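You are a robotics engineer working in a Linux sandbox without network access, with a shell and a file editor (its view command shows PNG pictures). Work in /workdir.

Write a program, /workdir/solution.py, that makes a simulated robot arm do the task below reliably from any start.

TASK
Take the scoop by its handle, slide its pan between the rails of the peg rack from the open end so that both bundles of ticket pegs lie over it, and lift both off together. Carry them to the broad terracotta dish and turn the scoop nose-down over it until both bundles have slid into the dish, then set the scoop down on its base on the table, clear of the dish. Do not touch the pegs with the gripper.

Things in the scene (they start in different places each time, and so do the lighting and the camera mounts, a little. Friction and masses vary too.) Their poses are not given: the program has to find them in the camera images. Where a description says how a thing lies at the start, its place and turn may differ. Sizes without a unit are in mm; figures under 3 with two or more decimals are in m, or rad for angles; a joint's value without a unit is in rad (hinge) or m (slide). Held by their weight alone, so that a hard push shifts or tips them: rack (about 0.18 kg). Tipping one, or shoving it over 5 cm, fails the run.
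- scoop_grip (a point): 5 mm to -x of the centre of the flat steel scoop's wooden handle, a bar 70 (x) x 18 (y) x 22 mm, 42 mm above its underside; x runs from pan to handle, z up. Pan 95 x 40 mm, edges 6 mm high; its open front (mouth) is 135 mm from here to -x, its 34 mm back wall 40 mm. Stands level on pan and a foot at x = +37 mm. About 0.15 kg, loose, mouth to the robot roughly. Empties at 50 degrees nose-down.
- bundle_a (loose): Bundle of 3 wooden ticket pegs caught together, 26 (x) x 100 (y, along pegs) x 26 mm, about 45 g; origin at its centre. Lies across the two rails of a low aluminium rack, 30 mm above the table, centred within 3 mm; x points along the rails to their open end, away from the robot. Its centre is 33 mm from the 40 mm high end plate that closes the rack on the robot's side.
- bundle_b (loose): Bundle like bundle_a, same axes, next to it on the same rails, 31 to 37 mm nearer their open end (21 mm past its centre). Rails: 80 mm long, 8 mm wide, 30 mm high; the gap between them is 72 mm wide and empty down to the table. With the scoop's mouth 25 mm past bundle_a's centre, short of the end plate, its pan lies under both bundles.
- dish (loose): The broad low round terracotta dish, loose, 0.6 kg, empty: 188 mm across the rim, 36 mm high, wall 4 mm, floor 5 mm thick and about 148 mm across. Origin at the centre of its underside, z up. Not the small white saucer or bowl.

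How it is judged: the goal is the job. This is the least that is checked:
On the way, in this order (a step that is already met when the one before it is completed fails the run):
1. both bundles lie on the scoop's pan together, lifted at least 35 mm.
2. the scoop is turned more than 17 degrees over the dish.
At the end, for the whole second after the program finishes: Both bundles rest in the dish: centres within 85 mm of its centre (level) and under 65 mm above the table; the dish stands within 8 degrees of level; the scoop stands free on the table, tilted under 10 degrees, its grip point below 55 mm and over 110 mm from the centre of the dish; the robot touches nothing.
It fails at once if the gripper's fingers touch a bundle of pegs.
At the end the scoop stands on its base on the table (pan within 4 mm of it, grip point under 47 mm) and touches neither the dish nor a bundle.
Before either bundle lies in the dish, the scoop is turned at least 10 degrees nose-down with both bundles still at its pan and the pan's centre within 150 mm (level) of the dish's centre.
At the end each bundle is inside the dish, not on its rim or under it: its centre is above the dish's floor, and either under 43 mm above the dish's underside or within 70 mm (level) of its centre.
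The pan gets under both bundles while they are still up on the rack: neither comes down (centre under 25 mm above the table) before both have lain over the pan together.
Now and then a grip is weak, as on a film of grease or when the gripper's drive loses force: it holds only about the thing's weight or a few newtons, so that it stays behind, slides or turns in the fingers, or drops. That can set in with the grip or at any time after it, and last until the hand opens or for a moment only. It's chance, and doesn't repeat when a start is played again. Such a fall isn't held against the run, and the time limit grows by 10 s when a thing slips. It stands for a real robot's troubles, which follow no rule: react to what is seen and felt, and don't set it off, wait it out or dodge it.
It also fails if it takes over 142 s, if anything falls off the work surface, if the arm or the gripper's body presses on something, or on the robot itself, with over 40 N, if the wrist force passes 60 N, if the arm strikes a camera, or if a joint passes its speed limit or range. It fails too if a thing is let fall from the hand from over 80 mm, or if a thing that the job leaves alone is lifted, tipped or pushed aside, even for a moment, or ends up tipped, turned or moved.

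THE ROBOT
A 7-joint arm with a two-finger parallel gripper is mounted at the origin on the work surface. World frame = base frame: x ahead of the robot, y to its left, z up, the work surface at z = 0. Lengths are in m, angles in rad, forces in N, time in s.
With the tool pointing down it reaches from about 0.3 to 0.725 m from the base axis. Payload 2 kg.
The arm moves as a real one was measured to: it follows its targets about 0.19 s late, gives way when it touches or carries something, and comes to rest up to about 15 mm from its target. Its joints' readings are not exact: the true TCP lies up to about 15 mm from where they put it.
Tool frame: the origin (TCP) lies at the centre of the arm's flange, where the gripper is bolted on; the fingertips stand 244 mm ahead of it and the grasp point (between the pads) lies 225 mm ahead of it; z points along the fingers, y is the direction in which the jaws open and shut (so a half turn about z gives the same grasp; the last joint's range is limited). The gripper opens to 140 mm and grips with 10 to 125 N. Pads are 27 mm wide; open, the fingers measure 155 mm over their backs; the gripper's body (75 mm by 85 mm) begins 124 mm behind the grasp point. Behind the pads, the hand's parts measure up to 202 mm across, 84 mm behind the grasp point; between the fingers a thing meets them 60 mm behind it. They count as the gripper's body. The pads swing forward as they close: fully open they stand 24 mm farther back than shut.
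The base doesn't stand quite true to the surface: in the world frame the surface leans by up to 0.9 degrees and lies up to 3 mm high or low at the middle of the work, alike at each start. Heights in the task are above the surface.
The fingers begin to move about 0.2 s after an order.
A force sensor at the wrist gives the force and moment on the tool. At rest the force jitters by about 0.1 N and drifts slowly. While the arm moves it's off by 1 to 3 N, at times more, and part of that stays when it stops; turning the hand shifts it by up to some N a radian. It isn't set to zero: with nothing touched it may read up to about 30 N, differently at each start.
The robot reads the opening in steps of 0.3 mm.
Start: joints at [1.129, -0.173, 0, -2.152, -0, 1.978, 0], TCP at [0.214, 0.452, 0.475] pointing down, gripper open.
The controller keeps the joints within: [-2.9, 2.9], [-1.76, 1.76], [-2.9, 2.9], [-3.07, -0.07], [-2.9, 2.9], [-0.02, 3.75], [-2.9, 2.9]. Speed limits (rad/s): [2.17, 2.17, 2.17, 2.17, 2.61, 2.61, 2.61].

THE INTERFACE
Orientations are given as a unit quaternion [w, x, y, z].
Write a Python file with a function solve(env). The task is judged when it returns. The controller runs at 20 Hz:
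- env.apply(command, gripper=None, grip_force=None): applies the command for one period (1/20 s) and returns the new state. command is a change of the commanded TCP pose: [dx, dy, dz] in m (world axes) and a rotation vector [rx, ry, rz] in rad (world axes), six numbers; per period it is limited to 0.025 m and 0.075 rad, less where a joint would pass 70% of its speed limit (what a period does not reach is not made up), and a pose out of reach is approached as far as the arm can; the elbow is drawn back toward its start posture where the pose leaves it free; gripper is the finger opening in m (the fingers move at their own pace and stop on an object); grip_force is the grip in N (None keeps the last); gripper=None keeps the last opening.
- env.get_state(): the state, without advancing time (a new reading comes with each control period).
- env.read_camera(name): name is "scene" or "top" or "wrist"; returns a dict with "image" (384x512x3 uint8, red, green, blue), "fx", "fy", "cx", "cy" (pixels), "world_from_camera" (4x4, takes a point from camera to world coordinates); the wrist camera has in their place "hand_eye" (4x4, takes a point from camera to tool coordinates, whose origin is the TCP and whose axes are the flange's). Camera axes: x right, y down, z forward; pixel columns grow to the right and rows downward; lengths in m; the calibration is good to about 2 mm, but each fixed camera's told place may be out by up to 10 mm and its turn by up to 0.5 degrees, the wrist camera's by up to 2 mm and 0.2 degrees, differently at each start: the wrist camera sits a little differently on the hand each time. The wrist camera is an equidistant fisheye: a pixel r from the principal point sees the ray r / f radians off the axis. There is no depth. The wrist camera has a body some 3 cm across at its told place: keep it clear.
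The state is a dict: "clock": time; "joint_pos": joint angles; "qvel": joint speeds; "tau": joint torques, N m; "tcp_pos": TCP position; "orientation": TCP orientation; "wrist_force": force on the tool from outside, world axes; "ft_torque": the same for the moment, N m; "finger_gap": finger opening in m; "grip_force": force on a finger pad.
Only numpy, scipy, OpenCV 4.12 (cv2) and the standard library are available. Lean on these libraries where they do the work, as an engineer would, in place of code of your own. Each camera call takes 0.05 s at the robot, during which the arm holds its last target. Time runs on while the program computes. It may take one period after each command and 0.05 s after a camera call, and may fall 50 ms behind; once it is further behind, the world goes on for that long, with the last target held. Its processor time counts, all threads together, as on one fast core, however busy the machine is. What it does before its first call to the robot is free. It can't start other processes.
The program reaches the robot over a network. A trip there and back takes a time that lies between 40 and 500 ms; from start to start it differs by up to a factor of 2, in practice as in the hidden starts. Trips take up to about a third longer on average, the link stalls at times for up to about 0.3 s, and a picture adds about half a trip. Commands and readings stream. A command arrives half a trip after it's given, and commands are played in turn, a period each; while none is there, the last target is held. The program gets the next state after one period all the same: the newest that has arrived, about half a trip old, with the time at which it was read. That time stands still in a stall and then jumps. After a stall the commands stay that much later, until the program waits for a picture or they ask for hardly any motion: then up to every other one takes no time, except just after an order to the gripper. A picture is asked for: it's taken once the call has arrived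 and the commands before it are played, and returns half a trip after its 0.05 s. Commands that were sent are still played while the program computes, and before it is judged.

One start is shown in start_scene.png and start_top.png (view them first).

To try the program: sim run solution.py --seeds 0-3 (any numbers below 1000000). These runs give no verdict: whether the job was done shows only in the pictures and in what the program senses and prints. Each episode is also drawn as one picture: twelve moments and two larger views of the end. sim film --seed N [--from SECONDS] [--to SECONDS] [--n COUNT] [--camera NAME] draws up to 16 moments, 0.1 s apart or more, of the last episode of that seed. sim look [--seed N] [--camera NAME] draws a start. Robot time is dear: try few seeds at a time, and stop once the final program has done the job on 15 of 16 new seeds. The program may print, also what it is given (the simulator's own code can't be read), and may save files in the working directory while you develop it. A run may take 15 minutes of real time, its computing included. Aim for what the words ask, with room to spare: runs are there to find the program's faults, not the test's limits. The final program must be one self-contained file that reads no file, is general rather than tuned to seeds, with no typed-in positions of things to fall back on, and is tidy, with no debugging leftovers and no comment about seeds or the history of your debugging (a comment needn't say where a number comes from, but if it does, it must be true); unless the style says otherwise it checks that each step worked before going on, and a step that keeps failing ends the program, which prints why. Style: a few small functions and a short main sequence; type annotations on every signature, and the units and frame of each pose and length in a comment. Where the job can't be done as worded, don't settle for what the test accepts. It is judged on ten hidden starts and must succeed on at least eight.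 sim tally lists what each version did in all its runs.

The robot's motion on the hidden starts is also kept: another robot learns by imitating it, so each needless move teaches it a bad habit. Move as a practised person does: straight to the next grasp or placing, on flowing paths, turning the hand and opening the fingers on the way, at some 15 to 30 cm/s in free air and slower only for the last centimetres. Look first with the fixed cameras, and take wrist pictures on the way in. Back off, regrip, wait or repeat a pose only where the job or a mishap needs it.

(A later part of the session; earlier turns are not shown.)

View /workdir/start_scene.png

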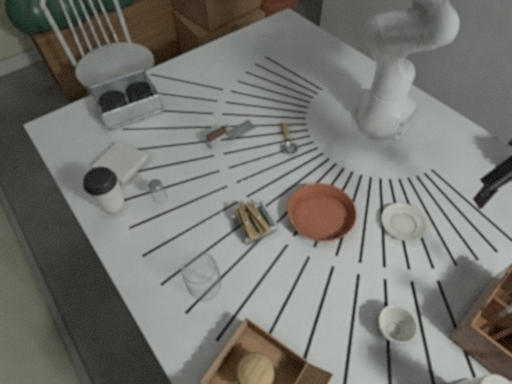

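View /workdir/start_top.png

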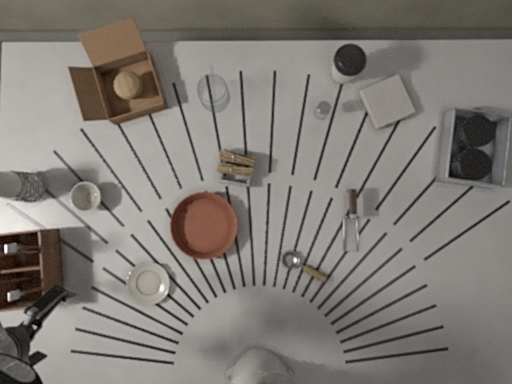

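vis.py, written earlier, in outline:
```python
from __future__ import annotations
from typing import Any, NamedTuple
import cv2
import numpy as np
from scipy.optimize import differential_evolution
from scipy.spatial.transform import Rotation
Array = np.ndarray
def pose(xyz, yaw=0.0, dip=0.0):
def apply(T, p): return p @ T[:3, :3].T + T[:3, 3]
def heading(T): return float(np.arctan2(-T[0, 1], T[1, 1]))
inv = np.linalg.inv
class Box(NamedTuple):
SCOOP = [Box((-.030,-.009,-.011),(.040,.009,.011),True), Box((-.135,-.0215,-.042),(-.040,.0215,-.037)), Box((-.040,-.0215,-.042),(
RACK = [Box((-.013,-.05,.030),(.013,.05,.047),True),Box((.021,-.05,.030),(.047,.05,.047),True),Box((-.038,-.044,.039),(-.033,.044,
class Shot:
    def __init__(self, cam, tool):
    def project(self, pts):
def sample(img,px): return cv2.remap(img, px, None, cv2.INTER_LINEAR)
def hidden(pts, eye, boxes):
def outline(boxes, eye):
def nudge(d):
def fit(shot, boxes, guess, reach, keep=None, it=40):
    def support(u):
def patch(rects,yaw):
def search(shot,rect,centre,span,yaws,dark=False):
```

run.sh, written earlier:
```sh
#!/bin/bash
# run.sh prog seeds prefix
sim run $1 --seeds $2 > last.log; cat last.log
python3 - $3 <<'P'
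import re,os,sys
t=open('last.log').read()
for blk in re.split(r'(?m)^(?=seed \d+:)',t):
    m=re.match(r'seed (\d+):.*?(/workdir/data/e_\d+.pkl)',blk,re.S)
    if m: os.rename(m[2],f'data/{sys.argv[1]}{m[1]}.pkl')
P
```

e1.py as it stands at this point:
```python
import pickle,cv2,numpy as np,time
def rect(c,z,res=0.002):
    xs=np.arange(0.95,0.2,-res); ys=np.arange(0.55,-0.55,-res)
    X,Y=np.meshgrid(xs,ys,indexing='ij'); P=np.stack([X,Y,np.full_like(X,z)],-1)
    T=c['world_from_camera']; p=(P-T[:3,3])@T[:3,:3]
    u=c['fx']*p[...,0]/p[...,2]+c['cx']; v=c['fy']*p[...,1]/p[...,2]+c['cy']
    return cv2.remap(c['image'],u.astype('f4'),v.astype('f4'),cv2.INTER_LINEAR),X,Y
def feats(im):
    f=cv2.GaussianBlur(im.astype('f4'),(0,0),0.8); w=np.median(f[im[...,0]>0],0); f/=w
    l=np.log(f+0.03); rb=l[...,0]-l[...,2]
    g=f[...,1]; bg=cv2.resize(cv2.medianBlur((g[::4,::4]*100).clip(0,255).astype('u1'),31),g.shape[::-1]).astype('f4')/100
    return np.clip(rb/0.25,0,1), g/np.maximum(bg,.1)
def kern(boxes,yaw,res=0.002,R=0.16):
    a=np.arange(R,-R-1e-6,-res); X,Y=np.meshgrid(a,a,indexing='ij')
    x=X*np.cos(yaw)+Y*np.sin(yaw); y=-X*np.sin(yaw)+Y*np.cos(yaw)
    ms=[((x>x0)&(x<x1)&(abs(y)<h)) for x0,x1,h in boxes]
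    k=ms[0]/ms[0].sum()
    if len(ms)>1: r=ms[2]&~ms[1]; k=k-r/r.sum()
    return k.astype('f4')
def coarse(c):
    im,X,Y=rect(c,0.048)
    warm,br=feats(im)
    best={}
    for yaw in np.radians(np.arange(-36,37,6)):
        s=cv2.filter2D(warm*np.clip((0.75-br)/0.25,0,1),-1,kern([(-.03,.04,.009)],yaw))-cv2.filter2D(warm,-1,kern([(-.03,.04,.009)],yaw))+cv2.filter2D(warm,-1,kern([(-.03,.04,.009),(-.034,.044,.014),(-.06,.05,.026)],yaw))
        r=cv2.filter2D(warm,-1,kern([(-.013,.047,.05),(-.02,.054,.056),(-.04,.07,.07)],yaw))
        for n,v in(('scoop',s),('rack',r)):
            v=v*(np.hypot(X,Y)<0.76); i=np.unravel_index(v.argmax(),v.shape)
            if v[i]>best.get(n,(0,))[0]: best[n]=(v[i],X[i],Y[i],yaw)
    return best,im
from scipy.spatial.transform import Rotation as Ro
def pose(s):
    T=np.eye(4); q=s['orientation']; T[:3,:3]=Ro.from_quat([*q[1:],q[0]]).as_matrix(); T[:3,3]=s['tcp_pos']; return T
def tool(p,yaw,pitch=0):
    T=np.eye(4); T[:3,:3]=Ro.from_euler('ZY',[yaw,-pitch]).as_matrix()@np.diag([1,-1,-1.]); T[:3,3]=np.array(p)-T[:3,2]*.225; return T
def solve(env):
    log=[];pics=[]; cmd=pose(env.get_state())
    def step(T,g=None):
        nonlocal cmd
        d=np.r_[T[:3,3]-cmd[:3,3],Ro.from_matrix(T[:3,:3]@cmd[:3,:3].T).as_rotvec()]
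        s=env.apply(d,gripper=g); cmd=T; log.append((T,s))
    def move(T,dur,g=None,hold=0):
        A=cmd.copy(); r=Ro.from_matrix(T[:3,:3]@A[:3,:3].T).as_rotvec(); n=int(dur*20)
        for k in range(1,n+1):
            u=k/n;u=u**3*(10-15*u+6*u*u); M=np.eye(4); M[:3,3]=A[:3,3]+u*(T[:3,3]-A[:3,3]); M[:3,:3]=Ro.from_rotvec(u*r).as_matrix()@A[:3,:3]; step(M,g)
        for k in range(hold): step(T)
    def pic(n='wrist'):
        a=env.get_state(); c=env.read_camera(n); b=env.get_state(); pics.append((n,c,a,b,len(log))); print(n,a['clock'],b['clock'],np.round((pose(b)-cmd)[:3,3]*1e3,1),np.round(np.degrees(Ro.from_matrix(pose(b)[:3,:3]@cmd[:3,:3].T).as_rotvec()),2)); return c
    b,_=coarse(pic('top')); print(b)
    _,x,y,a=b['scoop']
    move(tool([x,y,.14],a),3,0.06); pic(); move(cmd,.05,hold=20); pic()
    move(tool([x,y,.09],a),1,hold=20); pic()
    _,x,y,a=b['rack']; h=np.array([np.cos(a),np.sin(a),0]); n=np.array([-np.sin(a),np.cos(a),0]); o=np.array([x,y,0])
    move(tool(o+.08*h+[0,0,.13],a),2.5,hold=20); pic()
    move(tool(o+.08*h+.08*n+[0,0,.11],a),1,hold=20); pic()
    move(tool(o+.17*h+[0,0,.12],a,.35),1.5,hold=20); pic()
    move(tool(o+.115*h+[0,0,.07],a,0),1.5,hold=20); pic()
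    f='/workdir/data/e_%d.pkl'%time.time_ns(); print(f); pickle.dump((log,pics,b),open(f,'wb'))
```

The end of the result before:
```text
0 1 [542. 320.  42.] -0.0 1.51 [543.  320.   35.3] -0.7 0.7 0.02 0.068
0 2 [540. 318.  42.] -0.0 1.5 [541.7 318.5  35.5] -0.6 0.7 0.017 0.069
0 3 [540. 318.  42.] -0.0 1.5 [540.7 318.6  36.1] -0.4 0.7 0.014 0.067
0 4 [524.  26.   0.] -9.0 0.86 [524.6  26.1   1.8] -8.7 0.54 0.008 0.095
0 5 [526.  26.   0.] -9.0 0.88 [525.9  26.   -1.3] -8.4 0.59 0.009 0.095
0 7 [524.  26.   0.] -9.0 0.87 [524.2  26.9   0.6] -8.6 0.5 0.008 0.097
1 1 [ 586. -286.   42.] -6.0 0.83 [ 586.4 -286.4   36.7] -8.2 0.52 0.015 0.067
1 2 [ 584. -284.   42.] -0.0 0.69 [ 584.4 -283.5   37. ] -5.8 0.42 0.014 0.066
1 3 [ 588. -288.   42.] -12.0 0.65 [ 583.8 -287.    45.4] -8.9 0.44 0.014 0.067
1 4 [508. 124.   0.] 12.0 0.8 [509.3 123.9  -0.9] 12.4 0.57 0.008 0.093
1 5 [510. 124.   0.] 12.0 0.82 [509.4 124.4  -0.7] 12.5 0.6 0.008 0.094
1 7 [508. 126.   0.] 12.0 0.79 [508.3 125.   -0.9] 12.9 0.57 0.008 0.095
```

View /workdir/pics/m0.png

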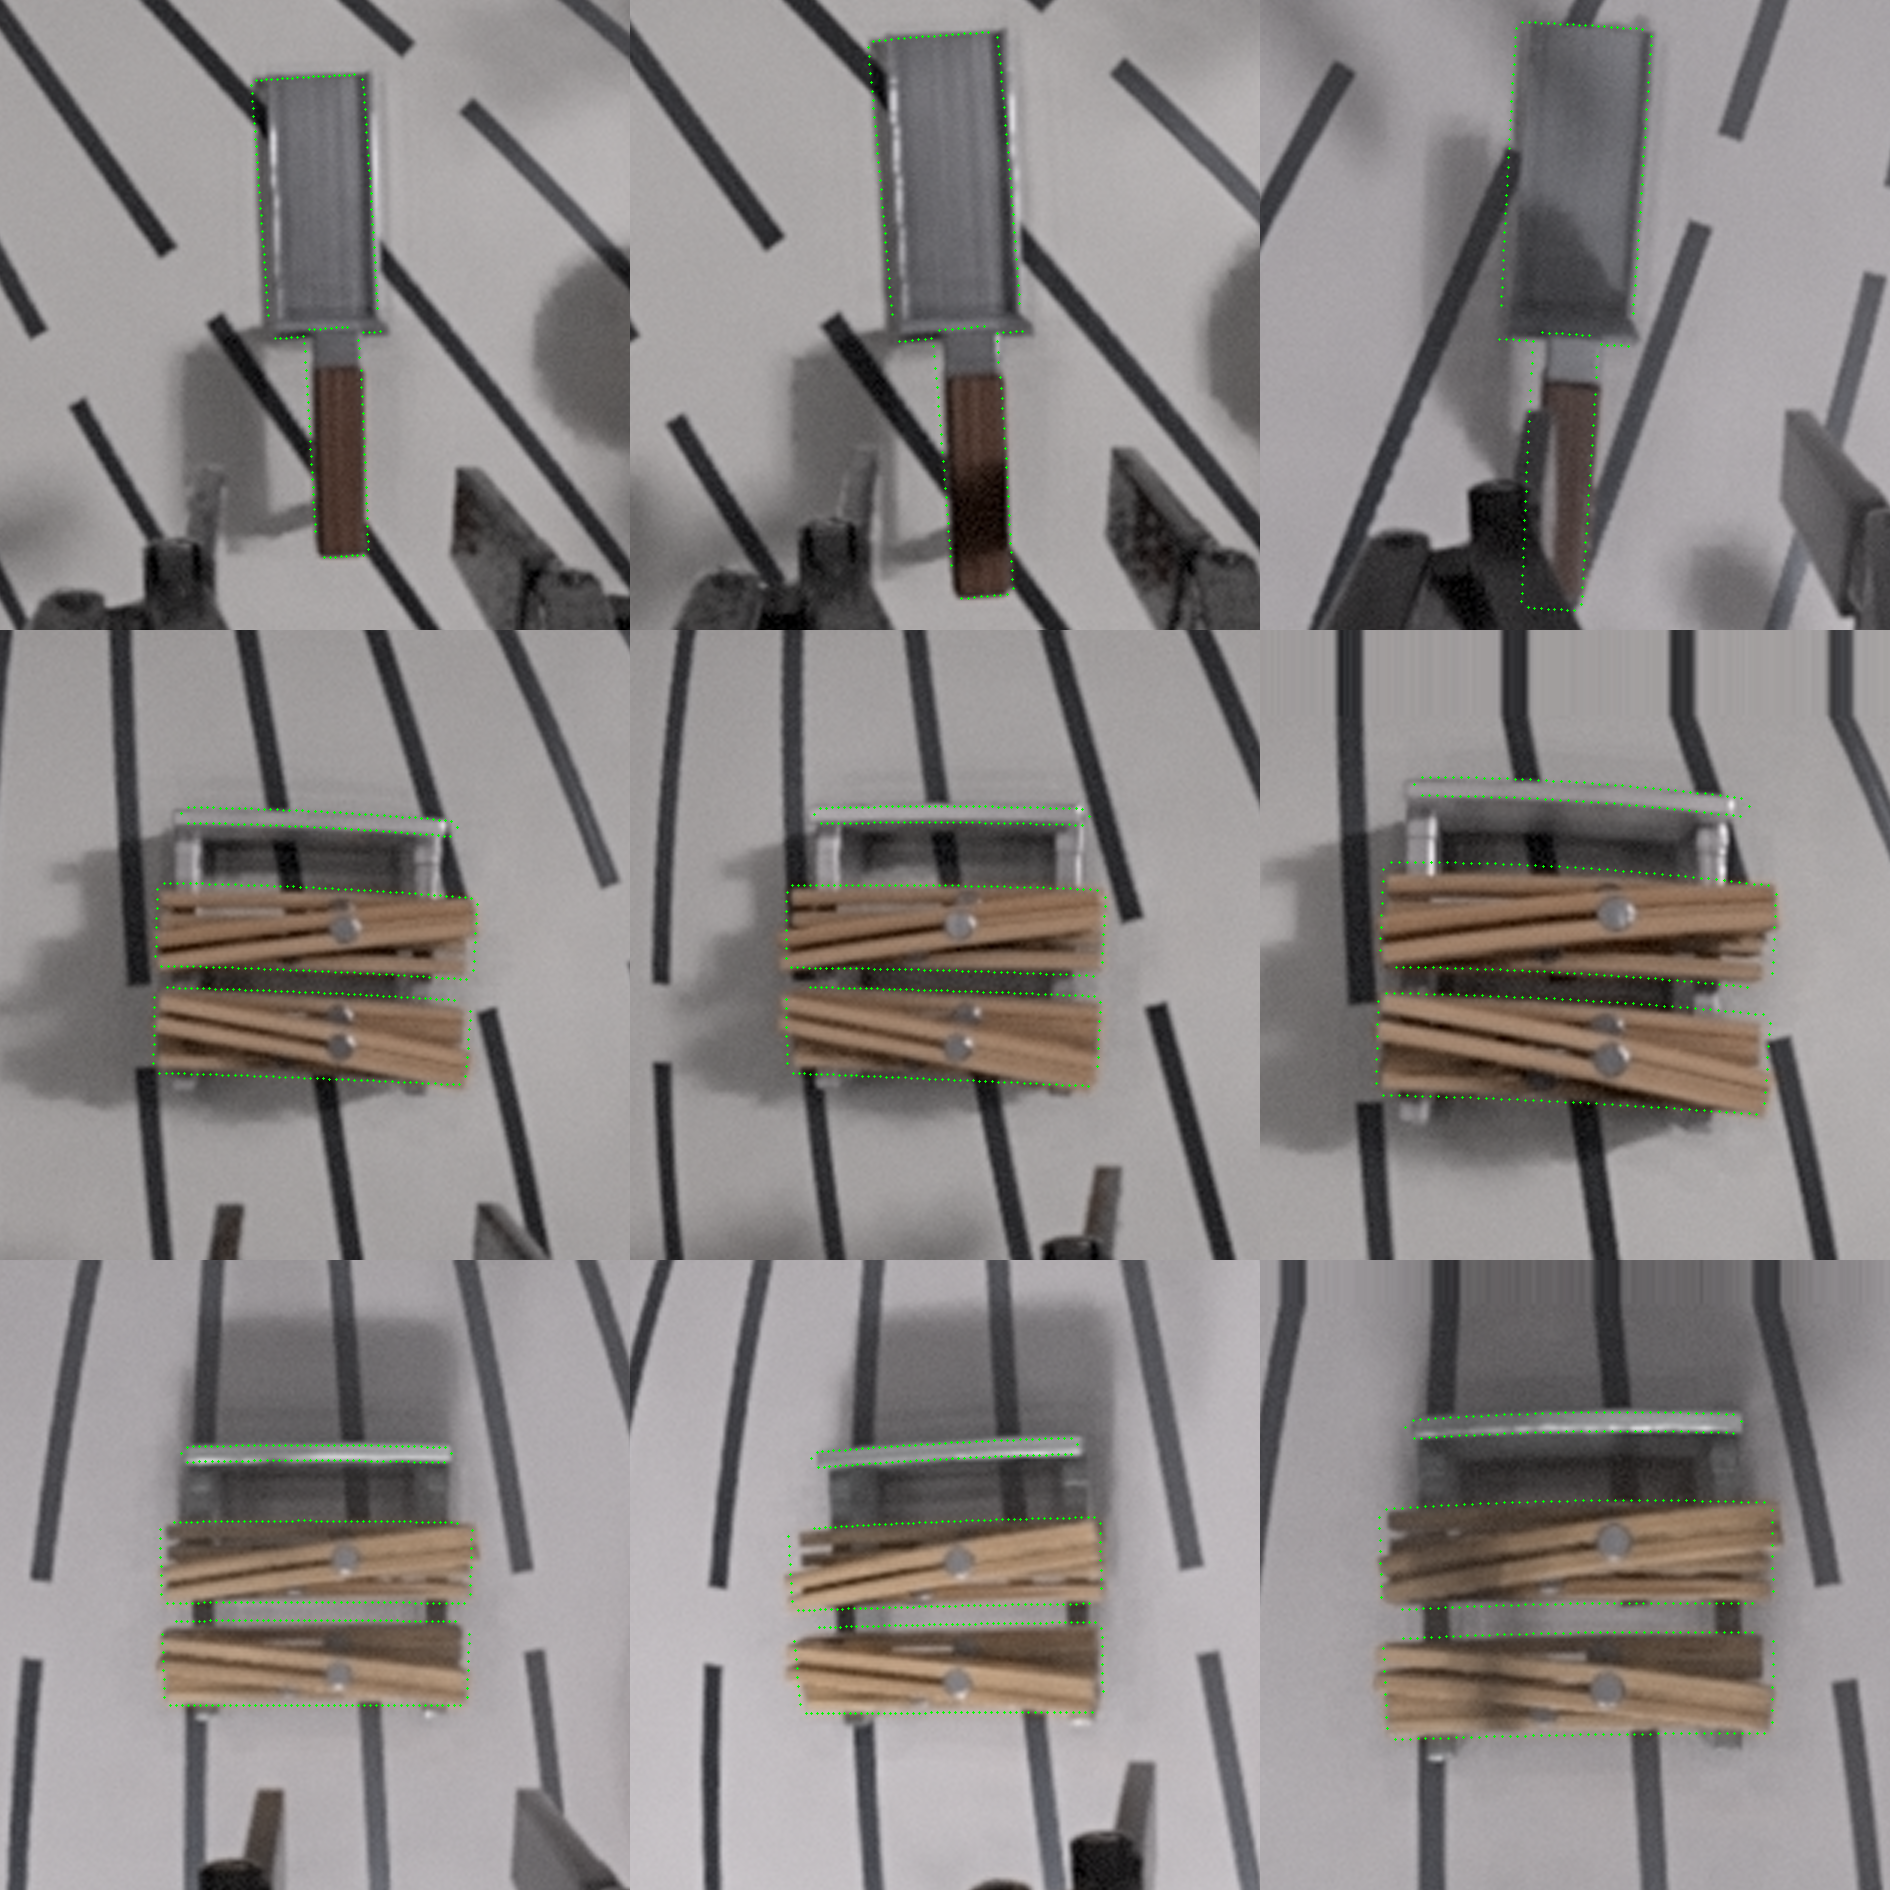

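```bash
cd /workdir; cat > v4.py <<'E'
import pickle,cv2,numpy as np
from vis import *
out=[]
for i in (14,20):
  d=pickle.load(open(f'data/s{i}.pkl','rb')); row=[]
  for c,(u0,v0) in (('top',(60,10)),('scene',(50,100))):
    sh=Shot(d[c],None); k=3
    im=cv2.resize(d[c]['image'],None,fx=k,fy=k,interpolation=cv2.INTER_CUBIC); im=(im*1.4).clip(0,255).astype('u1')
    for r in (.7,.75,.8):
        a=np.radians(np.arange(-40,41,2.)); px=(sh.project(np.stack([r*np.cos(a),r*np.sin(a),0*a],1))+.5)*k
        for j,(u,v) in enumerate(px): cv2.circle(im,(int(u),int(v)),2,(255,0,0) if j%5==0 else (0,200,0),-1)
    for x,y in ((.75,-.17),(.79,.14),(.74,.29)):
        px=(sh.project(np.array([[x,y,z] for z in np.arange(0,.151,.025)]))+.5)*k
        for j,(u,v) in enumerate(px): cv2.circle(im,(int(u),int(v)),2,(0,0,255),-1)
    row.append(im[v0*k:v0*k+840,u0*k:u0*k+1020])
  out.append(np.hstack(row))
cv2.imwrite('pics/m0.png',np.vstack(out)[:,:,::-1])
E
python3 v4.py
```

View /workdir/pics/m0.png

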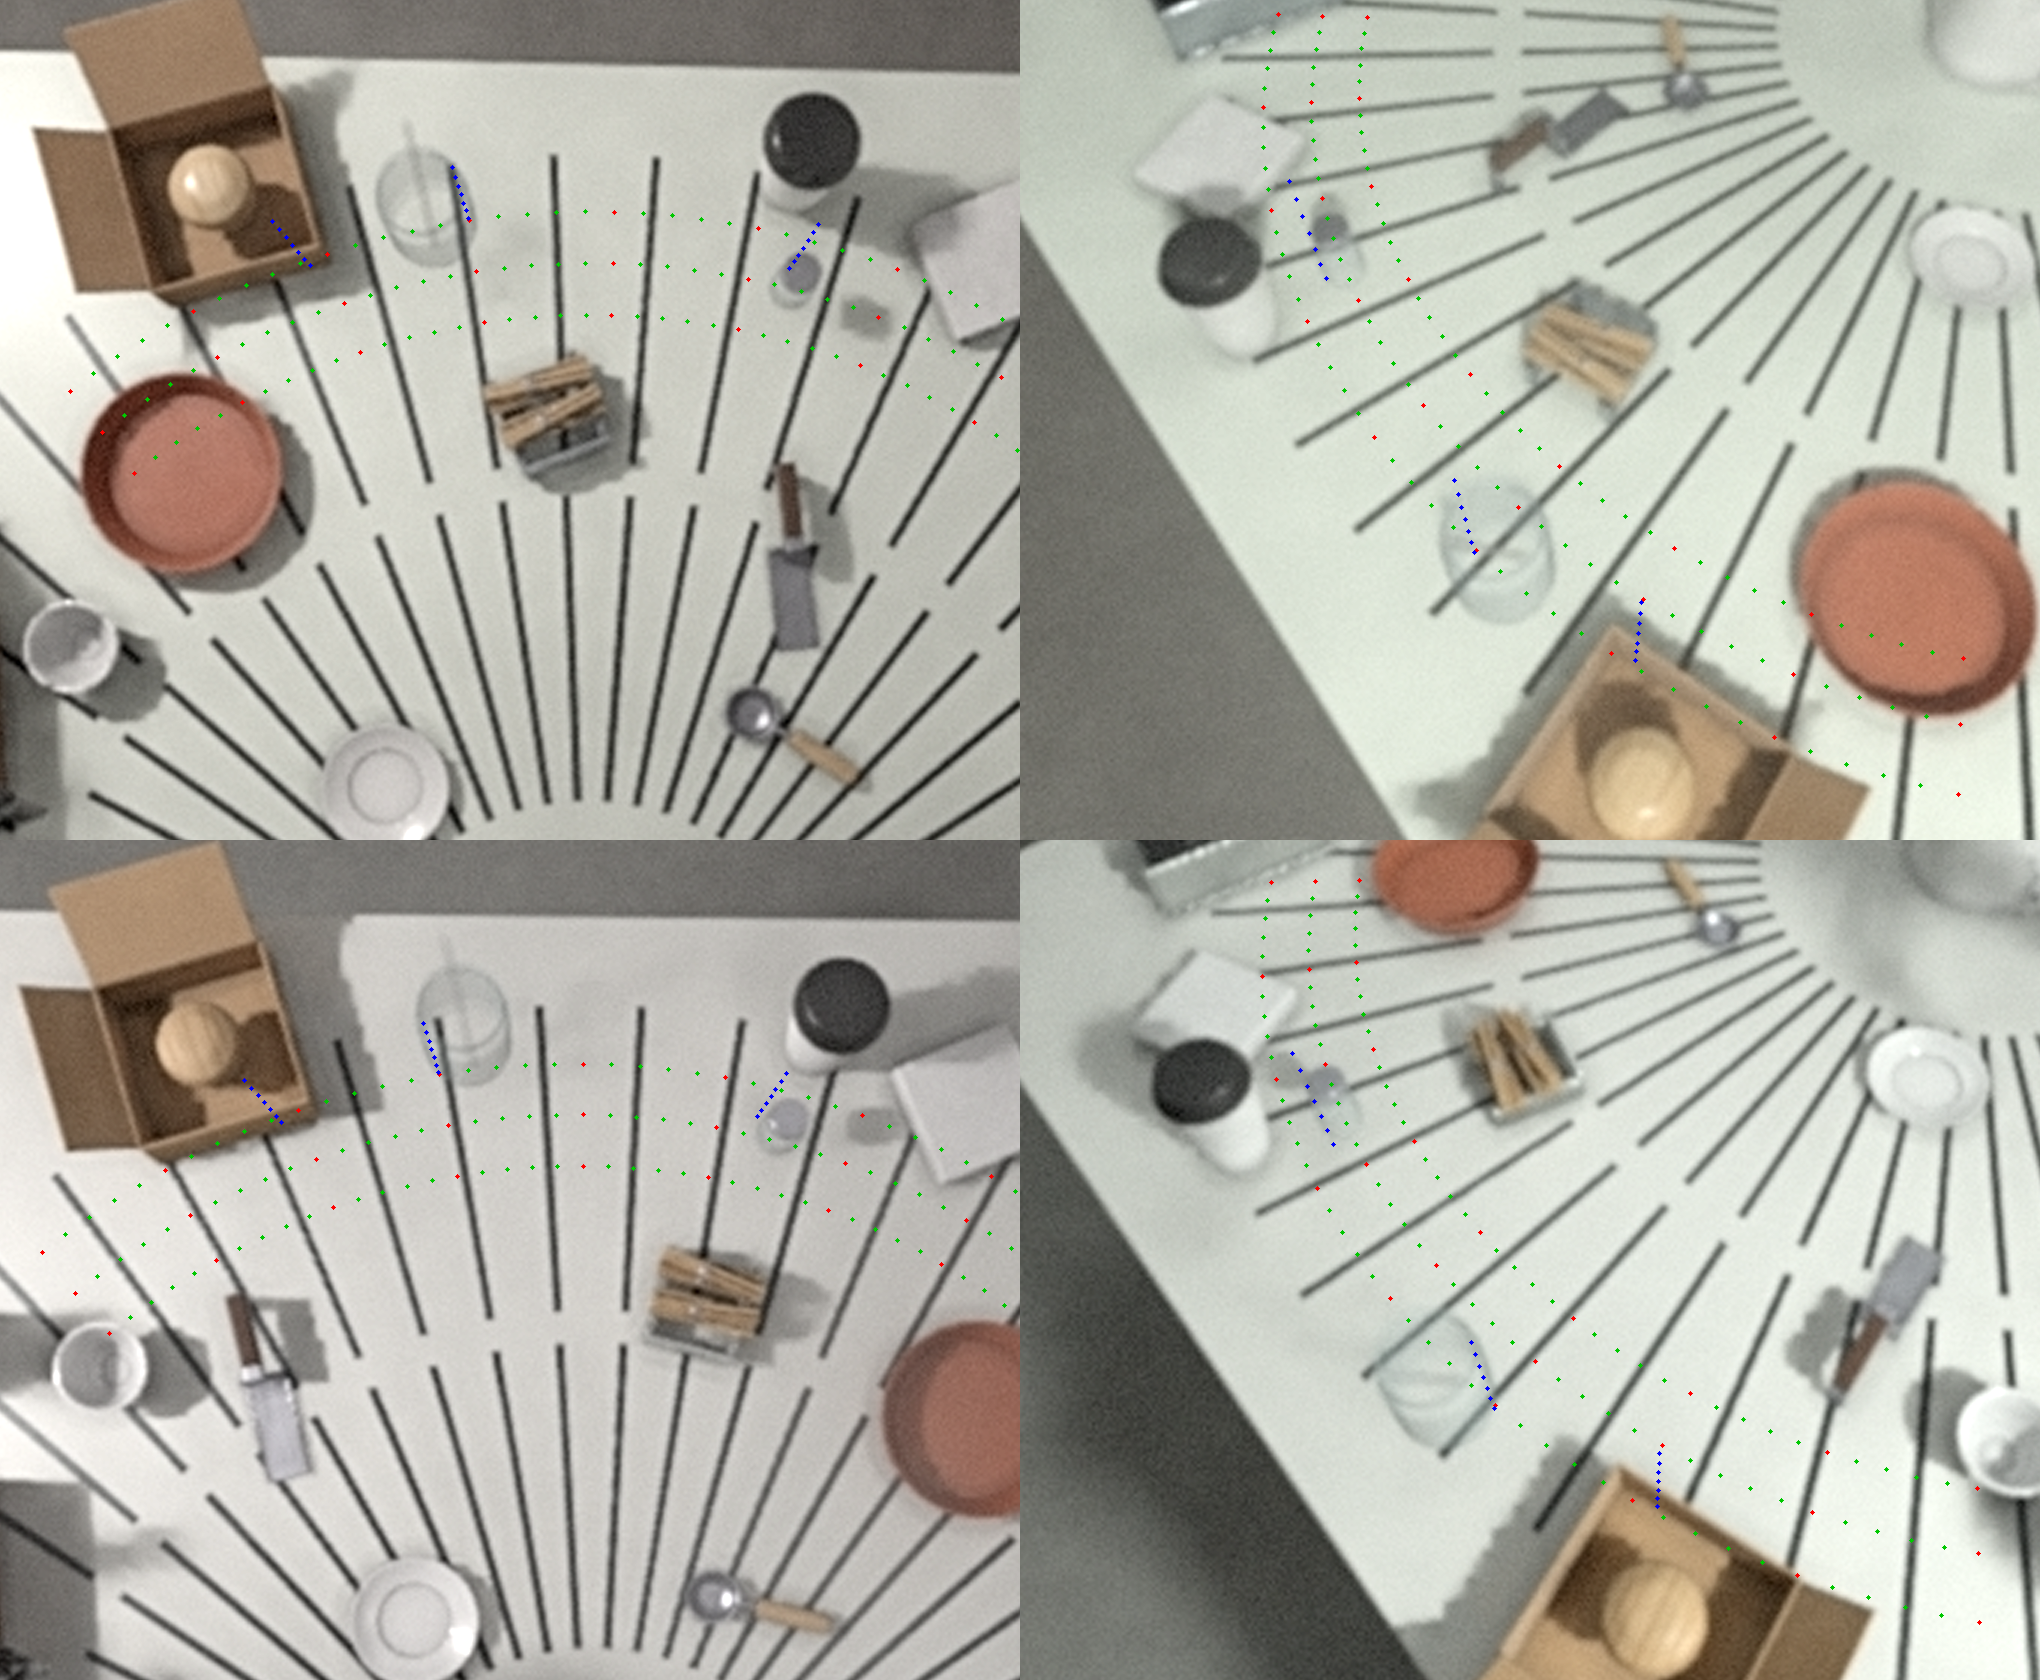

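```bash
cd /workdir; cat > solution.py <<'E'
"""Scoop two bundles of pegs off their rack and pour them into the terracotta dish.

Lengths are in m, angles in rad, forces in N. A pose is a 4x4 matrix, in the world frame
unless its comment names another. The frames of the things:
  scoop: origin at the grip point, x from pan to handle, z up
  mouth: the scoop's axes, origin on the underside of the pan's front edge
  rack:  origin on the table under bundle_a, x toward the rails' open end, z up
"""
from __future__ import annotations

from typing import Any, NamedTuple, Sequence

import cv2
import numpy as np
from numpy.linalg import inv, norm
from scipy.optimize import differential_evolution
from scipy.spatial.transform import Rotation

Array = np.ndarray


class Failed(Exception):
    """A step did not work."""


class Slipped(Failed):
    """The scoop has turned in the fingers or left them."""


class Box(NamedTuple):
    """A part of a thing: opposite corners (m, the thing's frame), and whether it is wood."""
    low: tuple[float, float, float]
    high: tuple[float, float, float]
    wood: bool = False


def pose(xyz: Sequence[float], yaw: float = 0.0, dip: float = 0.0, roll: float = 0.0) -> Array:
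    """Pose at xyz (m, parent frame); a positive dip lowers the -x end, the scoop's nose."""
    out = np.eye(4)
    out[:3, :3] = Rotation.from_euler("ZYX", [yaw, -dip, roll]).as_matrix()
    out[:3, 3] = xyz
    return out


def coords(frame: Array) -> Array:
    """x, y, z (m), yaw, dip and roll (rad) of a pose in its parent frame."""
    return np.r_[frame[:3, 3], Rotation.from_matrix(frame[:3, :3]).as_euler("ZYX") * [1, -1, 1]]


def carry_over(frame: Array, points: Array) -> Array:
    """Points (m) given in a frame, expressed in its parent frame."""
    return points @ frame[:3, :3].T + frame[:3, 3]


# Shapes: m, scoop frame and rack frame.
HANDLE = Box((-0.030, -0.009, -0.011), (0.040, 0.009, 0.011), wood=True)
STEEL = [Box((-0.135, -0.0215, -0.042), (-0.040, 0.0215, -0.037)),
         Box((-0.042, -0.0215, -0.042), (-0.040, 0.0215, -0.008))]
HANDLE_FRONT = Box((-0.030, -0.009, -0.011), (-0.012, 0.009, 0.011), wood=True)
BUNDLES = [Box((x - 0.013, -0.050, 0.030), (x + 0.013, 0.050, 0.046), wood=True) for x in (0, 0.034)]
BOTH_BUNDLES = Box(BUNDLES[0].low, BUNDLES[1].high, wood=True)
END_PLATE = Box((-0.038, -0.044, 0.039), (-0.033, 0.044, 0.040))
GRIP_HEIGHT = 0.042                                   # m, grip point above the scoop's underside
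DISH_RADIUS, DISH_HEIGHT = 0.094, 0.036               # m
MOUTH = pose([-0.135, 0, -GRIP_HEIGHT])               # mouth pose, scoop frame
GRASP = pose([0, 0, 0.225], roll=np.pi)               # tool pose, scoop frame: camera over the pan

PERIOD = 0.05                                         # s
FAST, CARRY, SLOW = 0.30, 0.22, 0.08                  # m/s
TURN_RATE = 0.75                                      # rad/s
REACH = 0.76                                          # m from the base axis, farthest place searched
CELL = 0.002                                          # m, grid of a plan view
TRIES = 4


# ---------------------------------------------------------------- seeing

class Shot:
    """A picture and where it was taken from."""

    def __init__(self, camera: dict[str, Any], tool: Array) -> None:
        self.camera, self.tool = camera, tool         # tool: measured pose, world frame
        self.fisheye = "hand_eye" in camera
        self.eye = tool @ camera["hand_eye"] if self.fisheye else camera["world_from_camera"]
        log = np.log(cv2.GaussianBlur(camera["image"].astype(np.float32), (0, 0), 0.7) + 12)
        self.light = log[..., 1].copy()
        tint = log - self.light[..., None]
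        tint -= np.median(tint[::4, ::4], axis=(0, 1))    # most of any view is the white table
        self.warm = np.clip((tint[..., 0] - tint[..., 2]) / 0.25, 0, 1)    # wood or terracotta
        self.clay = (tint[..., 0] > 0.22).astype(np.float32)

    def project(self, points: Array) -> Array:
        """Pixels of points (m, world frame)."""
        x, y, z = np.moveaxis(carry_over(inv(self.eye), points), -1, 0)
        r = np.hypot(x, y) + 1e-9
        scale = np.arctan2(r, z) / r if self.fisheye else 1 / z
        c = self.camera
        return np.stack([c["fx"] * x * scale + c["cx"], c["fy"] * y * scale + c["cy"]], -1).astype(np.float32)


def sample(image: Array, pixels: Array) -> Array:
    """The image's values at a 2-D array of pixels."""
    return cv2.remap(image, pixels, None, cv2.INTER_LINEAR)


def grid(centre: Sequence[float], half: float) -> Array:
    """A level square of points around centre; m, in the frame of centre."""
    steps = np.arange(-round(half / CELL), round(half / CELL) + 1) * CELL
    x, y = np.meshgrid(steps, steps, indexing="ij")
    return np.dstack([x, y, 0 * x]) + centre


def search(shot: Shot, box: Box, near: Array, span: float, turn: float, dark: bool = False) -> tuple[Array, float]:
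    """Pose (world) and score of a thing with a free-standing wooden box, within span (m) and turn of near."""
    margin = 0.07
    points = grid(near[:3, 3] + [0, 0, box.high[2]], span + margin)
    pixels = shot.project(points)
    warm, light = sample(shot.warm, pixels), sample(shot.light, pixels)
    cut = round(margin / CELL)
    places = points[cut:-cut, cut:-cut] - [0, 0, box.high[2]]
    in_reach = (norm(places[..., :2], axis=2) < REACH).astype(np.uint8)
    found = []
    for yaw in coords(near)[3] + np.linspace(-turn, turn, 2 * round(turn / 0.08) + 1):
        local = carry_over(pose([0, 0, 0], -yaw), grid([0, 0, 0], margin))[..., :2]
        gap = np.maximum(box.low[:2] - local, local - box.high[:2]).max(axis=2)
        inside, around = (np.float32(m / m.sum()) for m in (gap < 0, (gap > 0.005) & (gap < 0.022)))
        score = cv2.matchTemplate(warm, inside - (3 if dark else 1) * around, cv2.TM_CCORR)
        if dark:
            score += np.minimum(cv2.matchTemplate(light, around - inside, cv2.TM_CCORR), 0.6) - 0.6
        _, best, _, (col, row) = cv2.minMaxLoc(score, in_reach)
        found.append((pose(places[row, col], yaw), best))
    return max(found, key=lambda item: item[1])


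def outline(boxes: Sequence[Box], eye: Array) -> tuple[Array, Array, Array]:
    """Level edges of the boxes' outlines as seen from eye: points, outward normals, wood flags (m, thing's frame)."""
    rows = []
    for box in boxes:
        corners = np.array([box.low, box.high])
        for along, across, side in ((0, 1, 0), (0, 1, 1), (1, 0, 0), (1, 0, 1)):
            sign = 2 * side - 1
            face_seen = sign * (eye[across] - corners[side, across]) > 0
            for place in np.arange(box.low[along] + 0.002, box.high[along] - 0.001, 0.002 if along else 0.003):
                row = np.zeros(7)
                row[[along, across, 2]] = place, corners[side, across], corners[0 if face_seen else 1, 2]
                row[[3 + across, 6]] = sign, box.wood
                rows.append(row)
    rows = np.array(rows)
    for box in boxes:
        hits = (np.array([box.low, box.high])[:, None] - eye) / (rows[:, :3] + 0.0005 * rows[:, 3:6] - eye)
        enter, leave = hits.min(axis=0).max(axis=1), hits.max(axis=0).min(axis=1)
        rows = rows[(enter > leave) | (enter > 1)]
    return rows[:, :3], rows[:, 3:6], rows[:, 6] > 0


def fit(shot: Shot, boxes: Sequence[Box], guess: Array, leeway: Sequence[float]) -> tuple[Array, float]:
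    """Pose (world) that lays the boxes' outline on the picture's edges, and its support (0 to 1).

    leeway: how far x, y, z (m), yaw and dip may differ from the guess, in the guess's frame.
    """
    points, normals, wood = outline(boxes, carry_over(inv(guess), shot.eye[:3, 3]))
    outward = shot.project(carry_over(guess, points + 0.001 * normals)) - shot.project(carry_over(guess, points))
    outward /= norm(outward, axis=1, keepdims=True)

    def support(shares: Array) -> Array:
        shifts = shares.T * leeway
        turns = Rotation.from_euler("ZY", shifts[:, 3:] * [1, -1]).as_matrix()
        pixels = shot.project(carry_over(guess, points @ turns.transpose(0, 2, 1) + shifts[:, None, :3]))
        colour = sample(shot.warm, pixels - 1.2 * outward) - sample(shot.warm, pixels + 1.2 * outward)
        shade = np.abs(sample(shot.light, pixels - outward) - sample(shot.light, pixels + outward))
        return np.where(wood, 1.3 * colour, shade / (shade + 0.1)).mean(axis=1)

    best = differential_evolution(lambda shares: 0.02 * (shares ** 2).sum(axis=0) - support(shares), [(-1, 1)] * 5,
                                  x0=np.zeros(5), popsize=12, maxiter=45, tol=0, polish=False,
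                                  vectorized=True, updating="deferred", rng=0).x
    shift = best * leeway
    return guess @ pose(shift[:3], *shift[3:]), float(support(best[:, None])[0])


def find_dish(shot: Shot) -> Array:
    """Centre of the dish's underside (m, world frame): the round terracotta patch of its size."""
    points = grid([REACH / 2, 0, DISH_HEIGHT], REACH)
    pixels = shot.project(points)
    clay = ((sample(shot.clay, pixels) > 0.5) & (sample(shot.warm, pixels) > 0.5)).astype(np.uint8)
    clay = cv2.morphologyEx(clay, cv2.MORPH_OPEN, np.ones((7, 7)))
    for contour in cv2.findContours(clay, cv2.RETR_EXTERNAL, cv2.CHAIN_APPROX_SIMPLE)[0]:
        (col, row), radius = cv2.minEnclosingCircle(contour)
        if abs(radius * CELL - DISH_RADIUS) < 0.015 and cv2.contourArea(contour) > 0.8 * np.pi * radius ** 2:
            return points[round(row), round(col)] * [1, 1, 0]
    raise Failed("the dish is not to be seen")


# ---------------------------------------------------------------- moving

class Arm:
    """The robot, its commanded pose and its hold on the scoop."""

    def __init__(self, env: Any) -> None:
        self.env = env
        self.state = env.get_state()
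        self.target = self.tool()                     # commanded tool pose, world frame
        self.grasp = GRASP                            # tool pose, scoop frame
        self.holding = False

    def tool(self) -> Array:
        """Measured tool pose, world frame."""
        out = pose(self.state["tcp_pos"])
        out[:3, :3] = Rotation.from_quat(self.state["orientation"], scalar_first=True).as_matrix()
        return out

    def step(self, target: Array, opening: float | None = None) -> None:
        """Command a tool pose (world) and a finger opening (m) for one period."""
        turn = Rotation.from_matrix(target[:3, :3] @ self.target[:3, :3].T).as_rotvec()
        self.state = self.env.apply(np.r_[target[:3, 3] - self.target[:3, 3], turn], gripper=opening, grip_force=70)
        self.target = target
        if self.holding and self.state["finger_gap"] < 0.010:
            raise Slipped("the scoop left the fingers")

    def move(self, legs: Sequence[tuple[Array, float]], lead: Array = np.eye(4), opening: float | None = None) -> None:
        """Take the frame lead (pose, scoop frame) through legs of (pose in the world, m/s), rounding the corners."""
        tool_in_lead = inv(lead) @ self.grasp
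        stops = np.array([coords(self.target @ inv(tool_in_lead))] + [coords(goal) for goal, _ in legs])
        ways = np.diff(stops, axis=0)
        spans = np.maximum(norm(ways[:, :3], axis=1) / [speed for _, speed in legs], norm(ways[:, 3:], axis=1) / TURN_RATE)
        times = np.r_[0, np.cumsum(spans + 1e-6)]
        window = np.hanning(13)[1:-1]
        ticks = np.arange(2 - len(window), times[-1] / PERIOD + len(window)) * PERIOD
        path = [np.convolve(np.interp(ticks, times, axis), window / window.sum(), "valid") for axis in stops.T]
        for place in np.transpose(path):
            self.step(pose(place[:3], *place[3:]) @ tool_in_lead, opening)

    def fingers(self, opening: float) -> float:
        """Send the fingers to an opening (m); returns the gap (m) at which they come to rest."""
        for _ in range(60):
            self.step(self.target, opening)
            gap = self.state["finger_gap"]
            if abs(gap - opening) < 0.008 or (gap > opening and self.state["grip_force"] > 20):
                break
        return gap

    def look(self, name: str = "wrist") -> Shot:
        """Take a picture; for the wrist camera, once the arm has caught up with its target."""
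        for _ in range(3 if name == "wrist" else 0):
            self.step(self.target)
        camera = self.env.read_camera(name)
        self.state = self.env.get_state()
        return Shot(camera, self.tool())


# ---------------------------------------------------------------- the job

def survey(arm: Arm) -> tuple[Array, Array, Array]:
    """Rough scoop pose, rack pose and dish centre (m, world frame) from the top camera."""
    shot = arm.look("top")
    scoop, s1 = search(shot, HANDLE, pose([0.5, 0, GRIP_HEIGHT]), 0.46, 0.48, dark=True)
    rack, s2 = search(shot, BOTH_BUNDLES, pose([0.5, 0, 0]), 0.3, 0.48)
    print("survey", s1, s2)
    return scoop, rack, find_dish(shot)


def pick_up(arm: Arm, scoop: Array) -> Array:
    """Grip the scoop that stands near a pose (world); returns its true pose (world)."""
    arm.move([(pose([0, 0, 0.09]) @ scoop, FAST)], opening=0.10)
    shot = arm.look()
    scoop, s = search(shot, HANDLE, scoop, 0.05, 0.24, dark=True)
    scoop, q = fit(shot, [HANDLE, *STEEL], scoop, [0.008, 0.008, 0.018, 0.12, 0])
    print("scoop", coords(scoop).round(4), s, q)
    arm.move([(pose([0, 0, 0.035]) @ scoop, 0.15), (scoop, SLOW)], opening=0.05)
    print("gap", arm.fingers(0))
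    arm.grasp = inv(scoop) @ arm.tool()
    print("grasp", coords(GRASP @ inv(arm.grasp)).round(4))
    arm.grasp = GRASP
    arm.holding = True
    return scoop


def load(arm: Arm, home: Array, rack: Array) -> Array:
    side = np.sign(carry_over(inv(rack), home[:3, 3])[1])
    arm.move([(pose([0, 0, 0.085]) @ home @ MOUTH, 0.2), (rack @ pose([-0.03, 0.095 * side, 0.10], dip=0.05), FAST)], MOUTH)
    shot = arm.look()
    held, q = fit(shot, [HANDLE_FRONT, *STEEL], shot.tool @ inv(arm.grasp), [0.012, 0.004, 0.012, 0.03, 0.08])
    arm.grasp = inv(held) @ shot.tool
    print("held", coords(GRASP @ inv(arm.grasp)).round(4), q)
    rack, s = search(shot, BOTH_BUNDLES, rack, 0.04, 0.24)
    rack, q = fit(shot, [*BUNDLES, END_PLATE], rack, [0.008, 0.008, 0.018, 0.12, 0])
    print("rack", coords(rack).round(4), s, q)
    arm.move([(rack @ pose([0.068, 0.01 * side, 0.075], dip=0.35), 0.2),
              (rack @ pose([0.070, 0, 0.009], dip=0.40), 0.12),
              (rack @ pose([0.030, 0, 0.008], dip=0.30), SLOW),
              (rack @ pose([-0.020, 0, 0.009], dip=0.02), SLOW)], MOUTH)
    shot = arm.look()
    seen, q = fit(shot, [*BUNDLES, END_PLATE], rack, [0.012, 0.012, 0.012, 0.08, 0])
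    print("in", coords(inv(seen) @ shot.tool @ inv(arm.grasp) @ MOUTH).round(4), coords(inv(rack) @ seen).round(4), q)
    arm.move([(rack @ pose([-0.020, 0, 0.035], dip=0.0), 0.06), (rack @ pose([-0.020, 0, 0.095], dip=-0.05), 0.15)], MOUTH)
    shot = arm.look()
    mouth = shot.tool @ inv(arm.grasp) @ MOUTH
    seen, q = fit(shot, BUNDLES, mouth @ pose([0.020, 0, -0.024]), [0.015, 0.015, 0.015, 0.1, 0])
    print("up", coords(inv(mouth) @ seen).round(4), q)
    return rack


def pour(arm: Arm, rack: Array, dish: Array) -> None:
    bearing, distance = np.arctan2(dish[1], dish[0]), norm(dish[:2])
    off = max(1.05, np.arccos(np.clip((0.70 ** 2 - distance ** 2 - 0.2 ** 2) / (0.4 * distance), -1, 1)))
    over = pose(dish, bearing - np.sign(dish[1] - rack[1, 3]) * off)
    arm.move([(over @ pose([0.05, 0, 0.085], dip=-0.05), CARRY),
              (over @ pose([0.025, 0, 0.05], dip=0.3), SLOW),
              (over @ pose([0.025, 0, 0.042], dip=0.9), SLOW)], MOUTH)
    arm.look()
    return over


def put_back(arm: Arm, over: Array, home: Array) -> None:
    arm.move([(over @ pose([0.04, 0, 0.10], dip=0.7), 0.2), (pose([0, 0, 0.09]) @ home @ MOUTH, FAST),
              (pose([0, 0, 0.02]) @ home @ MOUTH, 0.2), (home @ MOUTH, 0.05)], MOUTH)
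    arm.holding = False
    arm.fingers(0.06)
    arm.move([(pose([0, 0, 0.10]) @ home, 0.2)])
    arm.look()
    arm.look("top")


def solve(env: Any) -> None:
    arm = Arm(env)
    scoop, rough, dish = survey(arm)
    home = pick_up(arm, scoop)
    rack = load(arm, home, rough)
    over = pour(arm, rack, dish + (rack - rough)[:3, 3])
    put_back(arm, over, home)
E
cat > rec.py <<'E'

import pickle as _p, time as _t, traceback as _tb
_solve = solve
class _Rec:
    def __init__(s, env): s.env=env; s.log=[]; s.pics=[]; s.calls=[]
    def get_state(s):
        r=s.env.get_state(); s.calls.append(('s',r)); return r
    def apply(s,c,gripper=None,grip_force=None):
        r=s.env.apply(c,gripper=gripper,grip_force=grip_force); s.log.append((np.array(c),gripper,r)); s.calls.append(('a',r)); return r
    def read_camera(s,n):
        c=s.env.read_camera(n); st=s.env.get_state(); s.pics.append((n,c,st,len(s.log))); s.calls.append(('c',c)); print('  [%s t=%.1f]'%(n,st['clock'])); return c
def solve(env):
    np.set_printoptions(suppress=True,linewidth=200)
    r=_Rec(env)
    try: _solve(r)
    except Exception: print(_tb.format_exc())
    finally:
        f='/workdir/data/e_%d.pkl'%_t.time_ns(); _p.dump((r.log,r.pics,r.calls),open(f,'wb')); print(f)
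E
cat > go.sh <<'E'
#!/bin/bash
cat solution.py rec.py > dev.py; ./run.sh dev.py $1 $2
E
chmod +x go.sh
cat > t1.py <<'E'
import pickle,time
from solution import *
np.set_printoptions(suppress=True,linewidth=200,precision=3)
class A:
    def __init__(s,c): s.c=c
    def look(s,n): return Shot(s.c,None)
for i in range(24):
    t=time.time(); a,b,c=survey(A(pickle.load(open(f'data/s{i}.pkl','rb'))['top'])); print(i,coords(a)[[0,1,3]],coords(b)[[0,1,3]],c,round(time.time()-t,2))
E
python3 t1.py
```

```text
survey 0.7149839401245117 0.8506156206130981
0 [0.538 0.32  0.   ] [ 0.522  0.034 -0.16 ] [ 0.486 -0.312  0.   ] 0.24
survey 0.5391486883163452 0.7994817495346069
1 [ 0.572 -0.256 -0.08 ] [0.492 0.142 0.24 ] [0.494 0.366 0.   ] 0.2
survey 0.6529661417007446 0.8815690875053406
2 [0.596 0.298 0.   ] [ 0.546  0.024 -0.16 ] [ 0.508 -0.24   0.   ] 0.19
survey 0.6448718309402466 0.8180028796195984
3 [ 0.612 -0.296  0.24 ] [ 0.492 -0.06  -0.16 ] [0.524 0.38  0.   ] 0.18
survey 0.5759018063545227 0.8135907649993896
4 [ 0.616 -0.264 -0.24 ] [ 0.46 -0.06 -0.32] [0.566 0.406 0.   ] 0.18
survey 0.6408064961433411 0.8346672058105469
5 [0.564 0.212 0.   ] [ 0.536 -0.09  -0.32 ] [ 0.564 -0.284  0.   ] 0.18
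survey 0.3388603925704956 0.6873362064361572
6 [0.524 0.362 0.24 ] [ 0.456  0.004 -0.08 ] [ 0.558 -0.278  0.   ] 0.18
survey 0.8210965394973755 0.8572450876235962
7 [ 0.452 -0.356 -0.08 ] [ 0.482  0.03  -0.16 ] [0.466 0.256 0.   ] 0.19
survey 0.8102866411209106 0.8258680105209351
8 [ 0.476 -0.356 -0.32 ] [0.448 0.056 0.08 ] [0.45  0.264 0.   ] 0.19
survey 0.6151478886604309 0.8615430593490601
9 [0.478 0.22  0.24 ] [0.498 0.054 0.16 ] [ 0.384 -0.312  0.   ] 0.19
survey 0.6674566268920898 0.7821934819221497
10 [ 0.536 -0.328  0.   ] [0.442 0.066 0.08 ] [0.412 0.262 0.   ] 0.18
survey 0.5998586416244507 0.8505886793136597
11 [ 0.576 -0.36   0.08 ] [ 0.522 -0.084 -0.32 ] [0.448 0.17  0.   ] 0.2
survey 0.456592857837677 0.8275269269943237
12 [ 0.546  0.226 -0.08 ] [ 0.52  -0.026 -0.4  ] [ 0.38 -0.26  0.  ] 0.17
survey 0.24328738451004028 0.7848275899887085
13 [ 0.608  0.136 -0.24 ] [ 0.616 -0.052 -0.32 ] [ 0.484 -0.224  0.   ] 0.18
survey 0.5930368304252625 0.8249413967132568
14 [ 0.52  -0.166  0.16 ] [0.592 0.054 0.4  ] [0.534 0.392 0.   ] 0.18
survey 0.345977783203125 0.6714242696762085
15 [ 0.476 -0.154  0.32 ] [0.424 0.102 0.   ] [0.388 0.288 0.   ] 0.18
survey 0.5524893999099731 0.8768261671066284
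16 [0.638 0.298 0.4  ] [ 0.538 -0.098  0.   ] [ 0.494 -0.302  0.   ] 0.18
survey 0.36106446385383606 0.781100869178772
17 [ 0.556 -0.314 -0.4  ] [ 0.57  -0.056  0.   ] [0.536 0.292 0.   ] 0.18
survey 0.6847171783447266 0.8329159617424011
18 [ 0.58  -0.228 -0.24 ] [ 0.49   0.034 -0.16 ] [0.43  0.208 0.   ] 0.18
survey 0.5989725589752197 0.8074345588684082
19 [ 0.63 -0.25  0.08] [ 0.506  0.058 -0.24 ] [0.42  0.352 0.   ] 0.18
survey 0.5653353929519653 0.8506921529769897
20 [0.532 0.31  0.24 ] [ 0.554 -0.114 -0.24 ] [ 0.454 -0.376  0.   ] 0.18
survey 0.2727435827255249 0.6938197612762451
21 [ 0.548  0.19  -0.08 ] [ 0.554  0.02  -0.16 ] [ 0.472 -0.192  0.   ] 0.18
survey 0.6384879350662231 0.8466300368309021
22 [ 0.636 -0.296  0.08 ] [ 0.472 -0.006  0.08 ] [0.4   0.292 0.   ] 0.18
survey 0.491161972284317 0.7827184200286865
23 [ 0.588  0.2   -0.24 ] [0.514 0.068 0.08 ] [ 0.462 -0.23   0.   ] 0.18
```

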